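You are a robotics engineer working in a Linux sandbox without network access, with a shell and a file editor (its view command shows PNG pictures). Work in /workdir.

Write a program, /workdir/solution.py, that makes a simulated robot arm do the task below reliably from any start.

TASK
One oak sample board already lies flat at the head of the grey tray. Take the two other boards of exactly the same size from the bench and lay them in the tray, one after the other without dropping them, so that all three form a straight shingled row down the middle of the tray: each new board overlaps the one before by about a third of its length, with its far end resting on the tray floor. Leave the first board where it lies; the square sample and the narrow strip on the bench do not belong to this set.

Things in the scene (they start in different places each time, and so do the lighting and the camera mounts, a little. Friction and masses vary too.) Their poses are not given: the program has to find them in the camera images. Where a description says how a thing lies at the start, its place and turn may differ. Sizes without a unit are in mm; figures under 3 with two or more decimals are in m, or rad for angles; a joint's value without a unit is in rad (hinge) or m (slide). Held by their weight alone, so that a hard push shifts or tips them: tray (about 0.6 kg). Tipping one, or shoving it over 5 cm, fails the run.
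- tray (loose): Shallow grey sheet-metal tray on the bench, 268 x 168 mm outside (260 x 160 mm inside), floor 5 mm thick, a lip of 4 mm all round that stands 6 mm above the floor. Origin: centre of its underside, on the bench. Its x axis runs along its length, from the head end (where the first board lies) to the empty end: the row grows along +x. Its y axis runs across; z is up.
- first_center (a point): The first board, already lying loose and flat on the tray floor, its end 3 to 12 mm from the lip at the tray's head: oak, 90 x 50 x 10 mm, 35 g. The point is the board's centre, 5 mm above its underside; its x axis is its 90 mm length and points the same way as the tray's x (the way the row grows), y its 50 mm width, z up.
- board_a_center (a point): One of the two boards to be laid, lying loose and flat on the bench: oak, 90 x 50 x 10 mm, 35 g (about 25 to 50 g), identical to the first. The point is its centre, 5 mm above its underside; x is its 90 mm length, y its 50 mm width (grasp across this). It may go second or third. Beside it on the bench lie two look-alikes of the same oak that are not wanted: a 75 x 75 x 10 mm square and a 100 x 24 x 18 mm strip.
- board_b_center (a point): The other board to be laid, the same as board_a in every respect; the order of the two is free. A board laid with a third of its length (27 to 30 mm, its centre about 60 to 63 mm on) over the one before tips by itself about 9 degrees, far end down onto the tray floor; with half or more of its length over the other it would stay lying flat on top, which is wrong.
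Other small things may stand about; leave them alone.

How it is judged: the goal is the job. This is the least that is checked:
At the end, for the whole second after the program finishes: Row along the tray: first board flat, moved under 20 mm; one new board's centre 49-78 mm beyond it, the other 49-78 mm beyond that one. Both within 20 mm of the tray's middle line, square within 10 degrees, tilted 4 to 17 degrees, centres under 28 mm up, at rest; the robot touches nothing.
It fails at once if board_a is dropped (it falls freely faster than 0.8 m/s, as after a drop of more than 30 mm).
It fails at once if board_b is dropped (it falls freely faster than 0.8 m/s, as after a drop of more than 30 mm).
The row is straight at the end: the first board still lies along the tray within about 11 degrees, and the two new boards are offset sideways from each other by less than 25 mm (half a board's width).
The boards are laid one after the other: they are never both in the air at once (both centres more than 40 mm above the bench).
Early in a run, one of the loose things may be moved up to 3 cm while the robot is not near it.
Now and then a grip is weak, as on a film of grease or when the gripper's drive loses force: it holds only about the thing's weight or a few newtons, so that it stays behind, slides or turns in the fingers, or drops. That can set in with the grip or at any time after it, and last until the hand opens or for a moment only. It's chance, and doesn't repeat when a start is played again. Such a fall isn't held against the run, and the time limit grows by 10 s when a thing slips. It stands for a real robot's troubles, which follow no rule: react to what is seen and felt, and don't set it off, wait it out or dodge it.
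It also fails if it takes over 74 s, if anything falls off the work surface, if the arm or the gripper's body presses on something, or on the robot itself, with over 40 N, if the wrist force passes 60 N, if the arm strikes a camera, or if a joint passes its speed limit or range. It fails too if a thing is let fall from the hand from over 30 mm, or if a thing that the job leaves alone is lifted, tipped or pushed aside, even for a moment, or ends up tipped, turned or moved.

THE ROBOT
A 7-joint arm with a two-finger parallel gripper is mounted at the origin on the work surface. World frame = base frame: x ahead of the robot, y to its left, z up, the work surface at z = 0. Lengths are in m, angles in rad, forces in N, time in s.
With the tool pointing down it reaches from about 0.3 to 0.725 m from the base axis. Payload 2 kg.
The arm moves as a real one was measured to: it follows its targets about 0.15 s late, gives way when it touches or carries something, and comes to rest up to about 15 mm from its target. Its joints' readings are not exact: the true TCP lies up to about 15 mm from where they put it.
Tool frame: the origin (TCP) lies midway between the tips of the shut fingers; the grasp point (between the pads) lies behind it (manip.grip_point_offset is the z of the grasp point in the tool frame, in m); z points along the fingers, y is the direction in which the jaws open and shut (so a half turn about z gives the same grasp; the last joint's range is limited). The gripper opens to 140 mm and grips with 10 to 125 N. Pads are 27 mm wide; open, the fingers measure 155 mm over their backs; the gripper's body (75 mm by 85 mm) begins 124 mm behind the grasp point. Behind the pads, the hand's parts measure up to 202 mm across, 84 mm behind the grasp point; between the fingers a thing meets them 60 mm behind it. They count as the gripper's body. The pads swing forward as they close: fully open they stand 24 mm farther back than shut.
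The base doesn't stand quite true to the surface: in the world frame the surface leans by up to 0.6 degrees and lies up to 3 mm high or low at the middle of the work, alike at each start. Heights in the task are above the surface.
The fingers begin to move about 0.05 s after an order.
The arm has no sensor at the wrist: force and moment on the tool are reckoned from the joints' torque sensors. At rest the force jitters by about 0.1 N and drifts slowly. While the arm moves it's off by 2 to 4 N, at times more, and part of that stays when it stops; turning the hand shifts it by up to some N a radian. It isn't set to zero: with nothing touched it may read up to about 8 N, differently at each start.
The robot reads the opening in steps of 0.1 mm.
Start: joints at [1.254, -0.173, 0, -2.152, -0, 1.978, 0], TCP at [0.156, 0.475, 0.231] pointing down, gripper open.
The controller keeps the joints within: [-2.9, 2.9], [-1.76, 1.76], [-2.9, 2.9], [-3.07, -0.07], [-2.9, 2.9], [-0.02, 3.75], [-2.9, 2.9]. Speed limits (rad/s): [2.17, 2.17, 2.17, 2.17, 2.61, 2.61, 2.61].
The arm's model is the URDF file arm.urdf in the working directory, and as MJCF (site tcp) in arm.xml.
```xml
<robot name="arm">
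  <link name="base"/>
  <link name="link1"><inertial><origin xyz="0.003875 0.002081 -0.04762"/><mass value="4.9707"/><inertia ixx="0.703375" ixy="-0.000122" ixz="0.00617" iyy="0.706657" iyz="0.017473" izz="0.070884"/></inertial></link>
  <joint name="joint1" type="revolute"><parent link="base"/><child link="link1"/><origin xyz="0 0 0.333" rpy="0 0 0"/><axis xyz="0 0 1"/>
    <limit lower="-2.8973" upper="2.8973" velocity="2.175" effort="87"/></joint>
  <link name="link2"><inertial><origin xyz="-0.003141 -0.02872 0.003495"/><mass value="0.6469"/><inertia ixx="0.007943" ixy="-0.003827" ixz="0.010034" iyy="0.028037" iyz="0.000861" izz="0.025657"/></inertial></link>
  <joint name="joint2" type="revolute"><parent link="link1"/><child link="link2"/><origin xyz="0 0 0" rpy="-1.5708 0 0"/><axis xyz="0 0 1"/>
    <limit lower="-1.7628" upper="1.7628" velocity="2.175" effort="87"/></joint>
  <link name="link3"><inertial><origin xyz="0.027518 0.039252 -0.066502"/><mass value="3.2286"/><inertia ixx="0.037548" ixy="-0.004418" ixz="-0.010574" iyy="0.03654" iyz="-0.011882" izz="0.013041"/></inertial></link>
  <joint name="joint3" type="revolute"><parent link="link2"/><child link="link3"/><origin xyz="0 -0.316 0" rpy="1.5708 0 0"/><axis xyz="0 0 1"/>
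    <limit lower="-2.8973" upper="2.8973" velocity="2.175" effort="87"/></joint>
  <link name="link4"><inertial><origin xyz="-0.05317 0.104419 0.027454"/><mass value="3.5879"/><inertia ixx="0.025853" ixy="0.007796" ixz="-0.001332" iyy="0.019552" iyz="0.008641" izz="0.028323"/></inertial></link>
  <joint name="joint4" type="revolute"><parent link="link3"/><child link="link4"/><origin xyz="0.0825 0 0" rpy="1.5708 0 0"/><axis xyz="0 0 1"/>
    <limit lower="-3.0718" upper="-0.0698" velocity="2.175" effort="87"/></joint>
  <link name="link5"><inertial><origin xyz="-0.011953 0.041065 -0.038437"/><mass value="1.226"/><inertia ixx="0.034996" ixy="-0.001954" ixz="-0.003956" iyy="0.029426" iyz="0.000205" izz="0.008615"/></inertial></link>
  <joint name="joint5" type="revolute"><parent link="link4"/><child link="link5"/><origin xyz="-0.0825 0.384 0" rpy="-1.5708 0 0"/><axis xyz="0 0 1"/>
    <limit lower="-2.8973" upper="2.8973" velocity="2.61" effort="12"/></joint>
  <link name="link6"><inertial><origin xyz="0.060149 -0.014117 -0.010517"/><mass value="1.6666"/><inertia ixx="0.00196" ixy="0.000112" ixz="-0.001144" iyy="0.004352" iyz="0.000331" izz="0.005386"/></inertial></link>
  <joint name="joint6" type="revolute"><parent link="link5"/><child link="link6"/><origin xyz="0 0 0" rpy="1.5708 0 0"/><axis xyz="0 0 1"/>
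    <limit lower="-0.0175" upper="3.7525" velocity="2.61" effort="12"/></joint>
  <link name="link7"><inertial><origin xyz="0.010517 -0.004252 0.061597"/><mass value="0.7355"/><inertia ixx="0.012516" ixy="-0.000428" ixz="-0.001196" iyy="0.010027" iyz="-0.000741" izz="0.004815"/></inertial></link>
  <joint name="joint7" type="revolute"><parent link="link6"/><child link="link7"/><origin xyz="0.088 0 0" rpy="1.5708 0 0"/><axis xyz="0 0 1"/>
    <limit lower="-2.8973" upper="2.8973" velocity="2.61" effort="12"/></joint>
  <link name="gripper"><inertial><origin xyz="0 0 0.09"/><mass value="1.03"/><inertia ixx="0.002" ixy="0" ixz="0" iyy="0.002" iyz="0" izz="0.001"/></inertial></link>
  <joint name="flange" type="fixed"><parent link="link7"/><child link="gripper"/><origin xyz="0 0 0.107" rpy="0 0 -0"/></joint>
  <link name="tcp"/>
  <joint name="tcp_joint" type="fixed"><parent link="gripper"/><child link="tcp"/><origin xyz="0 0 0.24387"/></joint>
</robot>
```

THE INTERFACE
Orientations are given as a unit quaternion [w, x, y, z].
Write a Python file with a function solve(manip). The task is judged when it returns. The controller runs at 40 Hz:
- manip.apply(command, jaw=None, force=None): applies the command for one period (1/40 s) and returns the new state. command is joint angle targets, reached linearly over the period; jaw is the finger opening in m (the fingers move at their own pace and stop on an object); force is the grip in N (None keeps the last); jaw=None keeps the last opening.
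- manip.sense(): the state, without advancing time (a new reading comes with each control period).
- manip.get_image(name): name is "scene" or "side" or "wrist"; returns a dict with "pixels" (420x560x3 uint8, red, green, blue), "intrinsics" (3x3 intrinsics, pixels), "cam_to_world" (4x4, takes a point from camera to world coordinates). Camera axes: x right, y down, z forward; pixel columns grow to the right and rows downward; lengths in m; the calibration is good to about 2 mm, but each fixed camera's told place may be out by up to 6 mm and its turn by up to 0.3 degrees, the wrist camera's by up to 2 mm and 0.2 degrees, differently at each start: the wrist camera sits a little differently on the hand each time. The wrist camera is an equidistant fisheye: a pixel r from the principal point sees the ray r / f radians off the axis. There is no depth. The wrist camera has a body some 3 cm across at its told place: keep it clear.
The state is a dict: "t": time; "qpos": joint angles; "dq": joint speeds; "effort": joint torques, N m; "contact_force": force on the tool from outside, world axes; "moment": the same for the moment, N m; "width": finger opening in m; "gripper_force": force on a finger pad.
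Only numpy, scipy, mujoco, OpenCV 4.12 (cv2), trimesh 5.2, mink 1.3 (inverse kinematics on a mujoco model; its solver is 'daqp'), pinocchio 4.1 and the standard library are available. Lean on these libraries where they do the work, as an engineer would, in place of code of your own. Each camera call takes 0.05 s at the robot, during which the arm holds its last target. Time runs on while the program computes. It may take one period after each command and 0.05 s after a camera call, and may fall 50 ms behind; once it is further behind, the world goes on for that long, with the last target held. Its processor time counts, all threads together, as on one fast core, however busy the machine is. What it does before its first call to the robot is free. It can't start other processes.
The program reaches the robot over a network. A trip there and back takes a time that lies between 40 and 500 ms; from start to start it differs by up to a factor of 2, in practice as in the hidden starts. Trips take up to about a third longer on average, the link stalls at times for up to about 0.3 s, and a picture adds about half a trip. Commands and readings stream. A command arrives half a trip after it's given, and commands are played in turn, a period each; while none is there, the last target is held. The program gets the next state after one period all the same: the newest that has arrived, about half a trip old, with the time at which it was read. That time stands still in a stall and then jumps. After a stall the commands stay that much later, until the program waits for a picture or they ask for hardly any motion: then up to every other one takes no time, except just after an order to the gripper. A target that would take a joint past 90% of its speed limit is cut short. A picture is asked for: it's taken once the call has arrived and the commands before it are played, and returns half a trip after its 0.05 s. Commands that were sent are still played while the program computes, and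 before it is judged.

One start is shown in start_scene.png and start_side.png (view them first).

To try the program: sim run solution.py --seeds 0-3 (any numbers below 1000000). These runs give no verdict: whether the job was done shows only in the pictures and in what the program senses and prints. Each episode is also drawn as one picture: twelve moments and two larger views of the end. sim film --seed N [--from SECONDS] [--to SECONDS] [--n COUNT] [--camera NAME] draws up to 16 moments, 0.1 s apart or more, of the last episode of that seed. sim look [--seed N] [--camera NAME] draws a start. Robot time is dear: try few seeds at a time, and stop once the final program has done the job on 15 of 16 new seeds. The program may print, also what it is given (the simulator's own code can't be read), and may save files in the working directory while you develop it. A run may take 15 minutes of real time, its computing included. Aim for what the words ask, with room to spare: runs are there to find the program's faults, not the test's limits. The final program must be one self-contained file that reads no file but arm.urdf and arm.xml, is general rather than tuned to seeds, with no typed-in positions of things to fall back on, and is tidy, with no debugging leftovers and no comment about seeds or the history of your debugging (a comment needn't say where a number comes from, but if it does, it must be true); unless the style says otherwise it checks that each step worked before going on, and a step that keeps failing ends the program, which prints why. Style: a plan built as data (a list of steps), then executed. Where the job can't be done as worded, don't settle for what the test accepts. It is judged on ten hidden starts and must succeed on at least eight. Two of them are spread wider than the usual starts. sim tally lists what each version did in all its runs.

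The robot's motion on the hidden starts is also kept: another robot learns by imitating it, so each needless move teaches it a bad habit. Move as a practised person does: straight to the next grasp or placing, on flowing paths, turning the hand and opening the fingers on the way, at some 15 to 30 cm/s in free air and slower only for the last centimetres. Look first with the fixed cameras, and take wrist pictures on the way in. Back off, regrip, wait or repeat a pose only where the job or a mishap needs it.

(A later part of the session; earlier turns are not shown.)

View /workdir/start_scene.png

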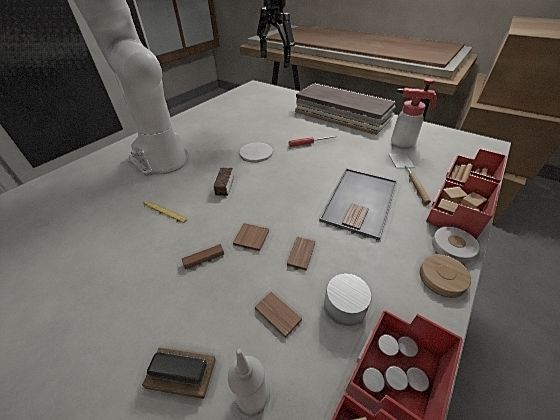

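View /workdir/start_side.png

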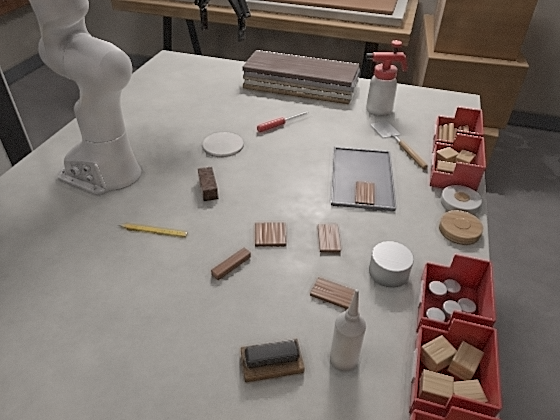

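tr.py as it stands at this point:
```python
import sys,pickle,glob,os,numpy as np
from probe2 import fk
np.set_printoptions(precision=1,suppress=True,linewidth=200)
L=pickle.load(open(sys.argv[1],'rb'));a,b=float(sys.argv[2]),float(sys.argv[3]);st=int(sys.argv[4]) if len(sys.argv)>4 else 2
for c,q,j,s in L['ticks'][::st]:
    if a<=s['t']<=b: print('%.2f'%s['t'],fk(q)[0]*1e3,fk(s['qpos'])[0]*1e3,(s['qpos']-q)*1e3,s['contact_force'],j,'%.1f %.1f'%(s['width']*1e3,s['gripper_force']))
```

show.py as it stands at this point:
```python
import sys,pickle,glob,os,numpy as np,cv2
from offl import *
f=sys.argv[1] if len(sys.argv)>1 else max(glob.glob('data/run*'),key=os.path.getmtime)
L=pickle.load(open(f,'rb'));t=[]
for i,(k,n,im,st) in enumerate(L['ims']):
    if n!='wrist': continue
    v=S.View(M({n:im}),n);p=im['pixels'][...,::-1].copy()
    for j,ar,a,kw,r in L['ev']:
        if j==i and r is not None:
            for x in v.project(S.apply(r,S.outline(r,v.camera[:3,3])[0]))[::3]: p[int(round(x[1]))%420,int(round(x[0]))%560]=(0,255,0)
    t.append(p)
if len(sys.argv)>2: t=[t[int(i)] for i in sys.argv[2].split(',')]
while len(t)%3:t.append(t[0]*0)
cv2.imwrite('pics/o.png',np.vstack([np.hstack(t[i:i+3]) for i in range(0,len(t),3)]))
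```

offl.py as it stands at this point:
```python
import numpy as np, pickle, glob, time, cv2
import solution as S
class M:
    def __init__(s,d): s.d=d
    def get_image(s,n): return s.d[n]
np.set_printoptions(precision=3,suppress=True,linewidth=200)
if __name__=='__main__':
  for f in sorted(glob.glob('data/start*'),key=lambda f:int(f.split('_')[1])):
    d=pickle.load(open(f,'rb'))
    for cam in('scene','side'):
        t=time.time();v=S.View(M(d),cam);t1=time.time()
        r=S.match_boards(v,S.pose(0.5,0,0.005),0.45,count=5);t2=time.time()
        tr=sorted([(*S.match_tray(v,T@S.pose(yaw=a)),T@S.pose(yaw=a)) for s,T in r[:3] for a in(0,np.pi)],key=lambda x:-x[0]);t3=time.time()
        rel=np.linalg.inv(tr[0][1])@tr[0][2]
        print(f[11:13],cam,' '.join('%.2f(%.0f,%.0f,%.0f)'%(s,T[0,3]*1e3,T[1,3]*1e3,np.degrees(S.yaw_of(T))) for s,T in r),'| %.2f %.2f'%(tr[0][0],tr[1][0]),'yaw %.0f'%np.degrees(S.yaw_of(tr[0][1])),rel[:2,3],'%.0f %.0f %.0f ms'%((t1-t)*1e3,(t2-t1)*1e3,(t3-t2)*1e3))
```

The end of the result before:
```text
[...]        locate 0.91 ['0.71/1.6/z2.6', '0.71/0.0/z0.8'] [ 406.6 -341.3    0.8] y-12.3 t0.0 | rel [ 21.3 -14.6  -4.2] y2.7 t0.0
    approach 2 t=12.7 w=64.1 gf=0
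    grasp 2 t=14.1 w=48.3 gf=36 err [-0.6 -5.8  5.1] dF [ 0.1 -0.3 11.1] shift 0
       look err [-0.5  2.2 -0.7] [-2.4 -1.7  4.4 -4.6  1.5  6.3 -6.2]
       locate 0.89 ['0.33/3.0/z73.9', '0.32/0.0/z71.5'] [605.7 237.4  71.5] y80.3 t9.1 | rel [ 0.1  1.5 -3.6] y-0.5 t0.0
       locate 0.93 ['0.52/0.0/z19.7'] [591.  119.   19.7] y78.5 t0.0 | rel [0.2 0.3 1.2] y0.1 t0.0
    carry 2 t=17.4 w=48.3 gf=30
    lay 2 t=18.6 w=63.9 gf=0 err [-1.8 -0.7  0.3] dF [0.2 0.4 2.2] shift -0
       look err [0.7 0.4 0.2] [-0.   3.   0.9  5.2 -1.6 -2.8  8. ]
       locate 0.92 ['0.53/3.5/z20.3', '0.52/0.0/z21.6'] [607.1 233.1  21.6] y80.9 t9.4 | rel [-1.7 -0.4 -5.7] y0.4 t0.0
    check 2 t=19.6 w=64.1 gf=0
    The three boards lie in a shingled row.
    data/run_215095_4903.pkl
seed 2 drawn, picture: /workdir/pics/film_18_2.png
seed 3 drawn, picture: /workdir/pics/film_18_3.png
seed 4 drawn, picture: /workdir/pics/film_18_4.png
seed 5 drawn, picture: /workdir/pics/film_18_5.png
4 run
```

```bash
cd /workdir; python tr.py data/run_215095_4901.pkl 5.3 6.3 1; echo; python tr.py data/run_215094_4904.pkl 5.0 9 3; python show.py data/run_215094_4904.pkl
cat > o5.py <<'E'
from offl import *
np.set_printoptions(precision=1)
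for f in sorted(glob.glob('data/run*')):
  L=pickle.load(open(f,'rb'));print(f)
  for j,ar,a,kw,r in L['ev']:
    if r is None: continue
    v=S.View(M({'wrist':L['ims'][j][2]}),'wrist')
    F,sh=S.fit_board(v,r,a[1],.15)
    rv=np.degrees(S.Rotation.from_matrix(F[:3,:3]@r[:3,:3].T).as_rotvec())
    print('  ',j,'rad',a[0],'sh %.2f'%sh,r[:3,3]*1e3,'yaw %.0f'%np.degrees(S.yaw_of(r)),'world',rv[:2],'own',(r[:3,:3].T@rv)[:2],'d',(np.linalg.inv(r)@F)[:3,3]*1e3)
E
python o5.py
```

View /workdir/pics/o.png

```text
5.31 [ 629.4 -197.4    7.8] [ 630.6 -196.    23.4] [  0.3 -21.2   2.   10.4   0.4 -33.3  -5.8] [-2.1  1.4 -2.9] None 64.1 0.0
5.33 [ 629.4 -197.4    6.6] [ 630.8 -196.2   19.8] [  0.  -17.1   2.   10.5   0.4 -29.1  -5.1] [-2.1  2.5 -1.6] None 64.1 0.0
5.37 [ 629.4 -197.4    5.3] [ 630.9 -196.5   15.6] [ -0.2 -12.4   2.    9.8   0.4 -23.5  -5. ] [-2.3  2.9 -1.4] None 64.1 0.0
5.39 [ 629.4 -197.4    4.1] [ 630.9 -196.5   13. ] [ -0.3 -10.4   2.    9.3   0.4 -20.9  -5.1] [-3.1  2.4 -1.7] None 64.1 0.0
5.42 [ 629.4 -197.4    2.9] [ 630.8 -196.6   10.8] [ -0.5  -9.    2.    8.6   0.4 -18.8  -5.1] [-2.7  3.2 -1.5] None 64.1 0.0
5.43 [ 629.4 -197.5    1.7] [ 630.7 -196.6    9.6] [ -0.5  -9.1   2.    8.2   0.4 -18.5  -5.1] [-3.2  3.6 -0.7] None 64.1 0.0
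5.46 [ 629.4 -197.5    0.8] [ 630.6 -196.6    7.9] [ -0.5  -8.2   2.    7.6   0.4 -17.1  -5.1] [-1.8  1.4  0.9] None 64.1 0.0
5.48 [ 629.4 -197.5   -0. ] [ 630.5 -196.5    6.4] [ -0.5  -7.3   2.    7.    0.4 -15.7  -5.1] [-2.1  2.  -1.2] None 64.1 0.0
5.51 [ 629.4 -197.5   -0.6] [ 630.4 -196.5    5. ] [ -0.5  -6.2   2.    6.5   0.4 -14.1  -5.1] [-2.8  0.5 -0.1] None 64.1 0.0
5.54 [ 629.4 -197.5   -0.9] [ 630.4 -196.5    3.3] [ -0.5  -4.1   2.    6.    0.4 -11.4  -5.1] [-3.4  1.4 -1.4] None 64.1 0.0
5.57 [ 629.4 -197.5   -1.1] [ 630.3 -196.5    2.1] [-0.5 -2.4  2.   5.6  0.4 -9.3 -5.1] [-6.   5.   8.3] None 64.1 8.1
5.58 [ 629.4 -197.5   -1.1] [ 630.5 -196.9    1.9] [-0.5 -2.   1.9  5.7 -1.  -8.4 -4.6] [-9.4  8.  15.6] None 63.9 9.6
5.61 [ 629.4 -197.5   -1.1] [ 630.9 -197.1    2.2] [-0.5 -2.6  1.9  5.5 -1.3 -7.4 -4.1] [-3.6  2.9 -0.5] None 64.1 0.0
5.64 [ 629.4 -197.5   -1.1] [ 631.1 -197.2    2.1] [-0.6 -2.4  1.9  5.3 -1.3 -6.1 -4.1] [-3.2  2.8 -0.9] None 64.1 0.4
5.67 [ 629.4 -197.5   -1.1] [ 631.2 -197.3    2. ] [-0.6 -2.3  1.9  5.1 -1.4 -5.5 -4.1] [-5.7  3.2  3.2] 0.0 64.1 2.4
5.69 [ 629.4 -197.5   -1.1] [ 631.2 -197.3    2. ] [-0.6 -2.2  1.9  5.1 -1.4 -5.5 -4.1] [-5.4  3.1  5.5] 0.0 64.1 4.2
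5.71 [ 629.4 -197.5   -1.1] [ 631.1 -197.3    2. ] [-0.6 -2.2  1.9  5.1 -1.4 -5.5 -4.1] [-4.9  3.4  3.7] 0.0 64.1 2.2
5.74 [ 629.4 -197.5   -1.1] [ 631.1 -197.3    2. ] [-0.6 -2.2  1.9  5.1 -1.4 -5.5 -4.1] [-4.9  3.   5.7] 0.0 64.1 3.7
5.77 [ 629.4 -197.5   -1.1] [ 631.1 -197.3    2. ] [-0.6 -2.3  1.9  5.  -1.4 -5.5 -4.1] [-5.5  3.6  3.8] 0.0 64.1 2.7
5.79 [ 629.4 -197.5   -1.1] [ 631.1 -197.2    2. ] [-0.6 -2.2  1.9  5.  -1.4 -5.5 -4.1] [-5.3  3.8  3.4] 0.0 64.1 2.2
5.82 [ 629.4 -197.5   -1.1] [ 631.1 -198.6    2.2] [-0.6 -2.4  1.1  5.1 -5.2 -4.7 -3.5] [-4.5 -4.1  5.9] 0.0 60.1 2.6
5.84 [ 629.4 -197.5   -1.1] [ 631.4 -201.1    2.7] [-0.7 -2.8 -0.7  5.1 -9.9 -2.  -2.5] [-2.8 -3.8  8.7] 0.0 54.2 4.4
5.87 [ 629.4 -197.5   -1.1] [ 631.7 -203.9    3.1] [ -0.8  -3.   -3.2   5.1 -13.3   1.   -2.3] [-5.8  5.4 32.5] 0.0 48.5 36.4
5.89 [ 629.4 -197.5   -1.1] [ 632.  -204.5    3.7] [ -1.8  -3.7  -3.3   5.2 -12.3   1.4  -2.3] [-3.8  0.6  2.3] 0.0 48.2 30.8
5.92 [ 629.4 -197.5   -1.1] [ 631.7 -204.6    3.4] [ -2.   -3.5  -3.3   4.9 -12.3   1.4  -2.3] [-7.6  2.8 21.6] 0.0 48.3 36.2
5.94 [ 629.4 -197.5   -1.1] [ 631.8 -204.7    3.4] [ -2.1  -3.5  -3.3   4.9 -12.3   1.7  -2.3] [-6.5  0.8 10.6] None 48.2 32.4
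5.97 [ 629.4 -197.5   -1.1] [ 631.8 -204.6    3.4] [ -2.   -3.5  -3.2   4.9 -12.3   1.7  -2.3] [-5.8  0.4  8.2] None 48.2 31.9
5.98 [ 629.4 -197.5   -1.1] [ 631.8 -204.5    3.4] [ -2.   -3.4  -3.2   4.9 -12.3   1.8  -2.2] [-5.3  0.8  7.2] None 48.2 31.8
6.01 [ 629.4 -197.5   -0.9] [ 631.8 -204.6    3.4] [ -2.   -3.1  -3.2   4.8 -12.3   2.   -2.3] [-5.7  0.4  7.4] None 48.2 31.9
6.03 [ 629.4 -197.5   -0.6] [ 631.8 -204.6    3.4] [ -2.   -2.6  -3.2   4.8 -12.3   2.6  -2.3] [-5.6  0.7  7.8] None 48.2 32.0
6.06 [ 629.4 -197.5   -0. ] [ 631.8 -204.6    3.4] [ -2.   -1.6  -3.2   4.8 -12.3   3.6  -2.3] [-5.4  0.7  7.3] None 48.2 31.9
6.09 [ 629.4 -197.5    0.9] [ 631.8 -204.6    3.4] [ -2.   -0.   -3.2   4.6 -12.3   5.4  -2.3] [-5.1  0.8  7.2] None 48.2 32.0
6.12 [ 629.4 -197.4    2.4] [ 631.8 -204.6    3.4] [ -2.    2.4  -3.2   4.4 -12.3   8.   -2.3] [-5.4  0.7  7.1] None 48.2 31.9
6.14 [ 629.4 -197.4    4.3] [ 631.8 -204.5    3.4] [ -2.    5.6  -3.2   4.  -12.3  11.6  -2.3] [-5.2  0.5  7.1] None 48.2 32.0
6.16 [ 629.4 -197.4    6.8] [ 631.8 -204.6    3.4] [ -2.    9.7  -3.2   3.6 -12.3  16.1  -2.3] [-5.1  0.6  6.8] None 48.2 31.9
6.19 [ 629.4 -197.4    9.9] [ 631.9 -204.6    3.5] [ -2.1  14.6  -3.2   3.  -12.3  21.8  -2.3] [-4.3  0.2  3.3] None 48.2 31.4
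6.22 [ 629.4 -197.3   13.6] [ 631.9 -204.6    3.6] [ -2.2  20.4  -3.2   2.3 -12.3  28.4  -2.5] [-3.3  0.7  1.2] None 48.2 31.0
6.24 [ 629.3 -197.1   17.7] [ 631.9 -204.5    3.7] [ -2.5  27.   -3.1   1.6 -12.3  35.6  -2.7] [-2.8  1.9  0.2] None 48.2 30.9
6.27 [ 629.2 -196.8   22.1] [ 631.7 -204.1    3.9] [ -2.9  34.   -2.7   1.1 -12.3  42.3  -3.2] [-3.1  0.9 -1.5] None 48.2 30.8
6.29 [ 629.1 -196.2   26.7] [ 631.3 -203.5    4.2] [ -3.8  41.   -2.1   0.8 -12.3  48.3  -4. ] [-2.8  1.1 -1.4] None 48.2 30.8

5.01 [ 592.7 -111.7    1. ] [ 590.7 -111.6    5.8] [ -0.6  -9.4  -0.    1.5   0.1 -17.1  -5.6] [ 2.  -1.3 -0.3] None 64.1 0.0
5.08 [ 592.7 -111.7    0.9] [ 590.6 -111.6    3. ] [ -0.6  -4.7   0.    0.7   0.1 -11.6  -5.6] [ 4.6 -1.3  0.1] None 64.1 0.0
5.16 [ 592.7 -111.7    0.9] [ 590.9 -111.7    2. ] [-0.7 -2.9 -0.   0.5  0.1 -8.7 -5.5] [ 1.8 -0.8 -0.1] 0.0 64.1 0.0
5.22 [ 592.7 -111.7    0.9] [ 591.1 -111.8    2. ] [-0.7 -2.7  0.   0.4  0.1 -7.7 -5.5] [ 1.8  0.3 -0.7] 0.0 64.1 0.6
5.29 [ 592.7 -111.7    0.9] [ 591.4 -114.7    2.7] [-1.3 -3.7 -2.1  0.4 -5.9 -6.5 -4.1] [ 1.4 -6.   6.3] 0.0 54.2 3.0
5.38 [ 592.7 -111.7    0.9] [ 591.9 -117.6    3.9] [-4.6 -5.5 -2.9  0.5 -7.  -5.1 -4.1] [ 0.9 -2.2 -0.7] 0.0 48.2 30.9
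5.45 [ 592.7 -111.7    0.9] [ 591.8 -116.8    3.5] [-4.6 -4.9 -1.9  0.1 -7.  -4.8 -4.1] [ 2.6 -2.6  4.9] None 48.2 31.3
5.53 [ 592.7 -111.7    2. ] [ 591.8 -116.7    3.4] [-4.7 -2.9 -1.7 -0.  -7.  -2.7 -4.1] [ 2.4 -2.8  4.9] None 48.2 31.4
5.60 [ 592.7 -111.7    6.3] [ 591.8 -116.7    3.5] [-4.7  5.1 -1.7 -0.8 -7.   6.1 -4.1] [ 2.1 -3.   5.2] None 48.2 31.4
5.67 [ 592.7 -111.6   15.6] [ 592.  -116.5    3.8] [-4.8 21.3 -1.3 -2.8 -7.  24.8 -4.3] [ 2.9 -1.8  0.6] None 48.2 30.9
5.75 [ 592.7 -110.8   29.1] [ 592.  -115.1    5.7] [-6.  41.5  0.7 -6.4 -7.  48.1 -5.5] [ 2.2 -1.5 -1.1] None 48.2 30.9
5.83 [ 592.6 -107.6   43. ] [ 592.1 -113.7   13.6] [-11.2  52.5   2.8  -7.1  -7.   58.8 -10.6] [ 0.5 -1.8 -2.9] None 48.2 30.9
5.91 [ 592.4 -100.4   53.2] [ 592.6 -112.7   26.2] [-21.6  50.4   3.2  -3.5  -6.6  54.4  -4.5] [-1.3 -2.  -3.3] None 48.2 30.9
5.98 [592.  -88.6  59.8] [ 593.2 -109.2   40.3] [-35.5  38.8   3.2  -0.   -5.2  44.2  30.1] [ 1.7 -1.2  2.7] None 48.2 30.9
6.05 [591.6 -74.5  63.3] [ 593.4 -102.6   50.4] [-49.   25.9   3.2  -1.7  -1.8  39.9  89.8] [ 1.8 -1.7  2.2] None 48.2 30.9
6.12 [591.2 -61.8  64.9] [593.1 -92.3  57.4] [-55.1  12.9   3.2  -6.6   3.7  36.7 144.8] [ 0.2 -0.7  0.7] None 48.2 30.9
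6.20 [590.9 -51.   65.6] [592.5 -76.1  62.3] [-49.1   2.2   3.2 -10.2  10.6  29.6 156.4] [ 0.9 -3.  -0.1] None 48.2 30.9
6.28 [590.6 -41.1  66. ] [591.8 -62.6  64.2] [-45.8  -2.    3.2 -11.7  16.6  25.5 154.7] [ 1.8 -1.4 -0. ] None 48.2 30.9
6.35 [590.3 -31.8  66.1] [591.  -51.4  65.1] [-44.5  -4.6   3.2 -12.8  21.2  22.1 151.4] [-0.1  0.5 -0.8] None 48.2 30.9
6.43 [590.  -22.9  66.2] [590.3 -40.4  65.8] [-42.3  -5.6   3.2 -11.5  23.8  17.4 140.7] [ 0.4 -1.5  0.5] None 48.2 30.9
6.49 [589.8 -14.3  66.1] [590.  -33.2  66. ] [-46.7  -5.9   3.2 -10.8  28.9  15.7 154.2] [ 0.8 -1.1 -0.5] None 48.2 30.9
6.58 [589.5  -5.7  66. ] [589.7 -23.1  66. ] [-44.8  -4.4   3.2  -7.3  30.5  10.6 144.2] [ 2.7 -0.1 -0. ] None 48.2 30.9
6.65 [589.3   2.9  65.9] [589.4 -14.2  65.9] [-45.2  -2.6   3.2  -3.8  32.8   6.2 142.3] [ 1.1 -0.4  2.1] None 48.2 30.9
6.72 [589.   11.5  65.7] [589.1  -5.5  65.7] [-45.8  -0.7   3.2  -0.   34.8   1.5 140.2] [ 1.3 -0.3 -0.9] None 48.2 30.9
6.80 [588.7  20.4  65.4] [588.8   3.1  65.4] [-46.8   1.4   3.2   3.9  36.5  -3.4 138.1] [ 0.6 -0.7 -1.3] None 48.2 30.9
6.88 [588.5  29.7  65.1] [588.7  11.7  65.2] [-48.1   3.5   3.2   8.3  38.   -8.4 135.7] [ 2.7 -0.3 -0.3] None 48.2 30.9
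6.96 [588.1  39.7  64.8] [588.1  21.5  65. ] [-47.5   5.6   3.2  12.9  37.4 -15.2 125.9] [ 0.3  0.5 -1.6] None 48.2 30.9
7.03 [587.8  50.7  64.4] [586.9  29.4  64.4] [-52.7   7.7   3.2  17.2  40.2 -23.4 129.8] [ 1.7 -1.2 -0.9] None 48.2 30.9
7.10 [587.4  63.6  64. ] [586.   39.   63.9] [-57.3   8.5   3.2  19.5  40.9 -29.5 125. ] [ 0.4 -2.4 -1.5] None 48.2 30.9
7.18 [587.   78.3  63.4] [585.4  51.   63.5] [-59.5   6.4   3.2  16.8  36.7 -30.  101.9] [0.7 1.  0.8] None 48.2 30.9
7.25 [586.6  91.3  62.9] [585.1  62.2  63.1] [-59.6   1.6   3.2   8.9  29.  -24.5  67.5] [-0.4 -1.4  1.8] None 48.2 30.9
7.32 [586.3  99.6  62.6] [584.7  75.   62.6] [-48.1  -3.1   3.2  -0.5  17.  -14.7  22.1] [0.3 0.4 0.6] None 48.2 30.9
7.32 [586.2 103.2  62.4] [584.7  75.   62.6] [-54.1  -5.2   3.2  -3.4  16.8 -13.2  18.3] [0.3 0.4 0.6] None 48.2 30.9
7.47 [586.2 104.   62.4] [583.   99.   62.4] [-11.1  -4.2   3.2  -4.1   4.4  -7.9 -11.1] [ 1.6  0.4 -1.3] None 48.2 30.9
7.54 [586.2 104.1  62.4] [583.3 102.7  62.5] [ -5.1  -2.4   3.2  -1.6   4.   -7.8 -11.2] [1.6 2.2 0.4] None 48.2 30.9
7.93 [583.7 104.1  61.9] [583.5 105.3  61.8] [-0.6  0.4  2.8  0.3 -1.1 -0.2  2.3] [ 1.6 -0.1 -0.1] None 48.2 30.9
8.02 [584.4 103.6  61.4] [583.5 105.4  61.8] [ 0.9 -1.5  2.8 -0.9 -1.3 -1.2  3.7] [ 1.5 -0.2 -0. ] None 48.2 30.9
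8.09 [586.8 101.5  58.5] [583.7 105.2  61.8] [ 11.4  -6.6   1.    0.2 -10.9 -13.8  14.3] [ 0.5 -0.4 -0.1] None 48.2 30.9
8.17 [589.6  99.   51. ] [584.2 104.   61.3] [ 36.9  -3.3  -0.2  27.6 -60.4 -65.6  54. ] [ 0.4 -0.2 -1. ] None 48.2 30.9
8.23 [591.   97.8  40.8] [586.4 101.5  58.9] [  65.2    9.8   -0.3   78.6 -150.4 -140.1  123.4] [0.6 2.7 0.8] None 48.2 30.9
8.32 [591.6  97.3  29.6] [590.2  98.8  51.2] [  63.8    9.6   -0.3   97.8 -195.5 -159.9  161.6] [1.4 1.2 1.4] None 48.2 30.9
8.39 [591.8  97.2  19.8] [591.9  97.4  40.5] [  32.6  -11.5   -0.4   58.7 -122.9 -107.1  107. ] [ 0.6 -2.6  0.3] None 48.2 30.9
8.46 [591.8  97.1  13.8] [592.3  97.9  30.2] [  8.9 -22.7  -0.4  20.3 -36.9 -52.3  37.7] [-0.1 -2.9 -0.8] None 48.2 30.9
8.53 [591.8  97.1   9.8] [592.1  97.6  20.9] [  1.9 -19.6  -0.7   5.1  -5.8 -25.4   8.2] [-0.8  0.3  8.1] None 48.2 32.0
8.62 [591.8  97.1   7.3] [592.7  97.6  19.9] [  1.8 -22.2  -0.8   5.2  -5.7 -26.5   8.6] [-0.   1.2  6.2] None 48.2 31.6
8.69 [591.8  97.1   7.3] [592.6  97.7  19.5] [  1.8 -21.8  -0.8   4.3  -5.2 -24.8   8.6] [-1.   1.8 13.2] 0.064 48.2 32.3
8.77 [591.8  97.1   7.3] [592.6  97.7  19.5] [  1.8 -22.1  -0.8   3.8  -4.8 -24.1   8.6] [2.1 1.5 3. ] 0.064 50.6 0.1
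8.83 [591.8  97.1   7.3] [591.2  97.4  16.3] [  1.8 -18.3  -0.8   0.3  -4.4 -19.1   8.6] [1.2 0.9 1.3] 0.064 63.4 0.0
8.91 [591.8  97.1   7.3] [589.3  96.9  10.4] [ 1.8 -9.6 -0.8 -3.9 -4.4 -9.6  8.6] [-1.1  0.4  0.6] 0.064 63.9 0.0
8.99 [591.8  97.1   7.4] [590.1  97.    9.6] [ 1.8 -7.1 -0.8 -3.5 -4.1 -5.4  8.6] [2.4 0.  1.4] None 64.1 0.0
data/run_214994_3946.pkl
   2 rad 0.05 sh 0.98 [543.4 -28.6   4.5] yaw 115 world [-1.6 -0.5] own [0.3 1.7] d [-0.1 -0.   1.1]
   3 rad 0.02 sh 0.28 [652.1 125.6  60. ] yaw 109 world [0.  0.1] own [ 0.1 -0.1] d [ 0.1  0.1 -0.2]
   3 rad 0.05 sh 0.61 [675.6  60.2  18.7] yaw 107 world [-0.8 -2.5] own [-2.2  1.5] d [ 0.2 -0.1  0.1]
   4 rad 0.08 sh 0.57 [658.1 115.5  25.4] yaw 102 world [ 1.8 -0.7] own [-1.1 -1.6] d [-0.3 -0.  -0.3]
   5 rad 0.05 sh 0.78 [ 652.6 -226.6    8. ] yaw -12 world [-2.6  1.1] own [-2.7  0.6] d [-0.  -0.1  0.9]
   6 rad 0.02 sh 0.30 [641.2 178.3  73.3] yaw 103 world [0.1 0.2] own [ 0.2 -0.1] d [ 0.1  0.1 -0.3]
   6 rad 0.05 sh 0.55 [675.9  60.1  20.3] yaw 106 world [ 0.8 -0.3] own [-0.5 -0.7] d [-0.1 -0.1  0.2]
   7 rad 0.08 sh 0.55 [643.6 171.   27.5] yaw 102 world [-1.9 -0.8] own [-0.4  2.1] d [ 0.1 -0.   1.1]
data/run_215094_4904.pkl
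   2 rad 0.05 sh 0.83 [ 592.7 -111.7    5.9] yaw -1 world [-0.4  0.6] own [-0.4  0.6] d [-0.1 -0.1  0.5]
   3 rad 0.02 sh 0.32 [586.2 105.5  80.4] yaw 97 world [ 0.1 -0. ] own [-0.  -0.1] d [ 0.   0.  -0.1]
   3 rad 0.05 sh 0.61 [595.8  33.   15.6] yaw 91 world [0.3 0.6] own [ 0.6 -0.3] d [0.1 0.  0.3]
   4 rad 0.08 sh 0.58 [593.7  96.3  25.7] yaw 90 world [ 1.4 -0.1] own [-0.1 -1.4] d [-0.5  0.  -0.2]
   5 rad 0.05 sh 1.00 [ 529.4 -213.9    7.6] yaw 30 world [-1.5  1.2] own [-0.7  1.8] d [ 0.1 -0.1  0.7]
   6 rad 0.02 sh 0.31 [588.3 162.5  70.5] yaw 93 world [-1.2  0.3] own [0.3 1.2] d [-0.  -0.2  0.8]
   6 rad 0.05 sh 0.53 [597.2  33.3  17. ] yaw 91 world [-1.5  0.5] own [0.5 1.5] d [ 0.2  0.  -0.4]
   7 rad 0.08 sh 0.55 [592.3 154.3  27.9] yaw 92 world [ 1.3 -1.2] own [-1.2 -1.2] d [-0.5 -0.   0.3]
data/run_215095_4900.pkl
   2 rad 0.05 sh 0.78 [695.5 -86.4   3.9] yaw 63 world [-1.7  1.8] own [0.8 2.3] d [-0.6 -0.2  2.2]
   3 rad 0.02 sh 0.31 [628.2 142.6  63.7] yaw 75 world [-9.6  5.2] own [ 2.2 10.6] d [-2.1 -2.2 11.9]
   3 rad 0.05 sh 0.64 [613.8  69.3  16.2] yaw 70 world [-1.  -1.2] own [-1.5  0.6] d [ 0.1 -0.1  0.2]
   4 rad 0.08 sh 0.55 [633.1 122.   28.4] yaw 72 world [ 0.1 -0.6] own [-0.5 -0.3] d [-0.2 -0.   0.2]
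   5 rad 0.05 sh 1.00 [ 547.5 -370.3    4.9] yaw 64 world [-1.8 -0.1] own [-0.8  1.6] d [ 0.  -0.   0.7]
   6 rad 0.02 sh 0.29 [654.2 183.1  72.1] yaw 73 world [0.1 0.2] own [ 0.3 -0.1] d [-0.1 -0.   0.1]
   6 rad 0.05 sh 0.52 [613.7  69.3  17.7] yaw 70 world [ 0.8 -1.2] own [-0.8 -1.1] d [-0.2 -0.   0.2]
   7 rad 0.08 sh 0.55 [653.4 176.6  27.4] yaw 72 world [-2.3 -0. ] own [-0.7  2.2] d [ 0.1 -0.   0.9]
data/run_215095_4901.pkl
   2 rad 0.05 sh 0.79 [ 629.4 -197.5    3.9] yaw 5 world [-0.2  1.8] own [-0.1  1.9] d [-0.2 -0.1  1.4]
   3 rad 0.02 sh 0.30 [565.1 147.5  62.4] yaw 75 world [0.1 0.3] own [ 0.3 -0.1] d [-0.1 -0.   0.2]
   3 rad 0.05 sh 0.74 [561.4  71.6  13.9] yaw 71 world [-2.6 -1. ] own [-1.8  2.1] d [ 0.1 -0.1 -0.5]
   4 rad 0.08 sh 0.56 [580.6 125.2  26.8] yaw 72 world [ 2.3 -1.9] own [-1.1 -2.8] d [-0.6 -0.  -0.1]
   5 rad 0.05 sh 1.00 [ 510.3 -326.4    1.7] yaw 70 world [-1.9  1.7] own [0.9 2.4] d [-0.3 -0.3  1.9]
   6 rad 0.02 sh 0.31 [598.9 186.5  67.4] yaw 73 world [-1.8  1.3] own [0.6 2.1] d [ 0.1 -0.2  1.3]
   6 rad 0.05 sh 0.52 [561.2  71.1  14.6] yaw 70 world [ 0.  -1.3] own [-1.2 -0.5] d [ 0.1 -0.   0.5]
   7 rad 0.08 sh 0.55 [600.1 178.4  28. ] yaw 71 world [ 0.8 -2.3] own [-1.8 -1.5] d [-0.5 -0.   0.1]
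data/run_215095_4903.pkl
   2 rad 0.05 sh 0.98 [505.4  -3.9   4.4] yaw -21 world [-0.5  0.4] own [-0.6  0.2] d [-0.  -0.   0.1]
   3 rad 0.02 sh 0.32 [590.1 200.6  64.8] yaw 81 world [-0.8  0.7] own [0.5 0.9] d [-0.1 -0.1  0.7]
   3 rad 0.05 sh 0.74 [591.3 118.7  18.5] yaw 78 world [-4.8  1.5] own [0.5 5. ] d [ 0.2 -0.1 -1.3]
   4 rad 0.08 sh 0.53 [599.6 174.5  30. ] yaw 80 world [-1.3 -1.6] own [-1.7  1. ] d [0.2 0.1 0.1]
   5 rad 0.05 sh 0.71 [ 406.6 -341.3    0.8] yaw -12 world [0.2 1.5] own [-0.1  1.5] d [-0.4 -0.1  1.6]
   6 rad 0.02 sh 0.33 [605.7 237.4  71.5] yaw 80 world [-2.7  0.3] own [-0.3  2.8] d [-0.2 -0.4  2.2]
   6 rad 0.05 sh 0.52 [591.  119.   19.7] yaw 79 world [0.1 0.3] own [ 0.3 -0. ] d [ 0.2 -0.   0.4]
   7 rad 0.08 sh 0.52 [607.1 233.1  21.6] yaw 81 world [ 0.9 -0.3] own [-0.1 -0.9] d [-0.6  0.1  0.7]
```

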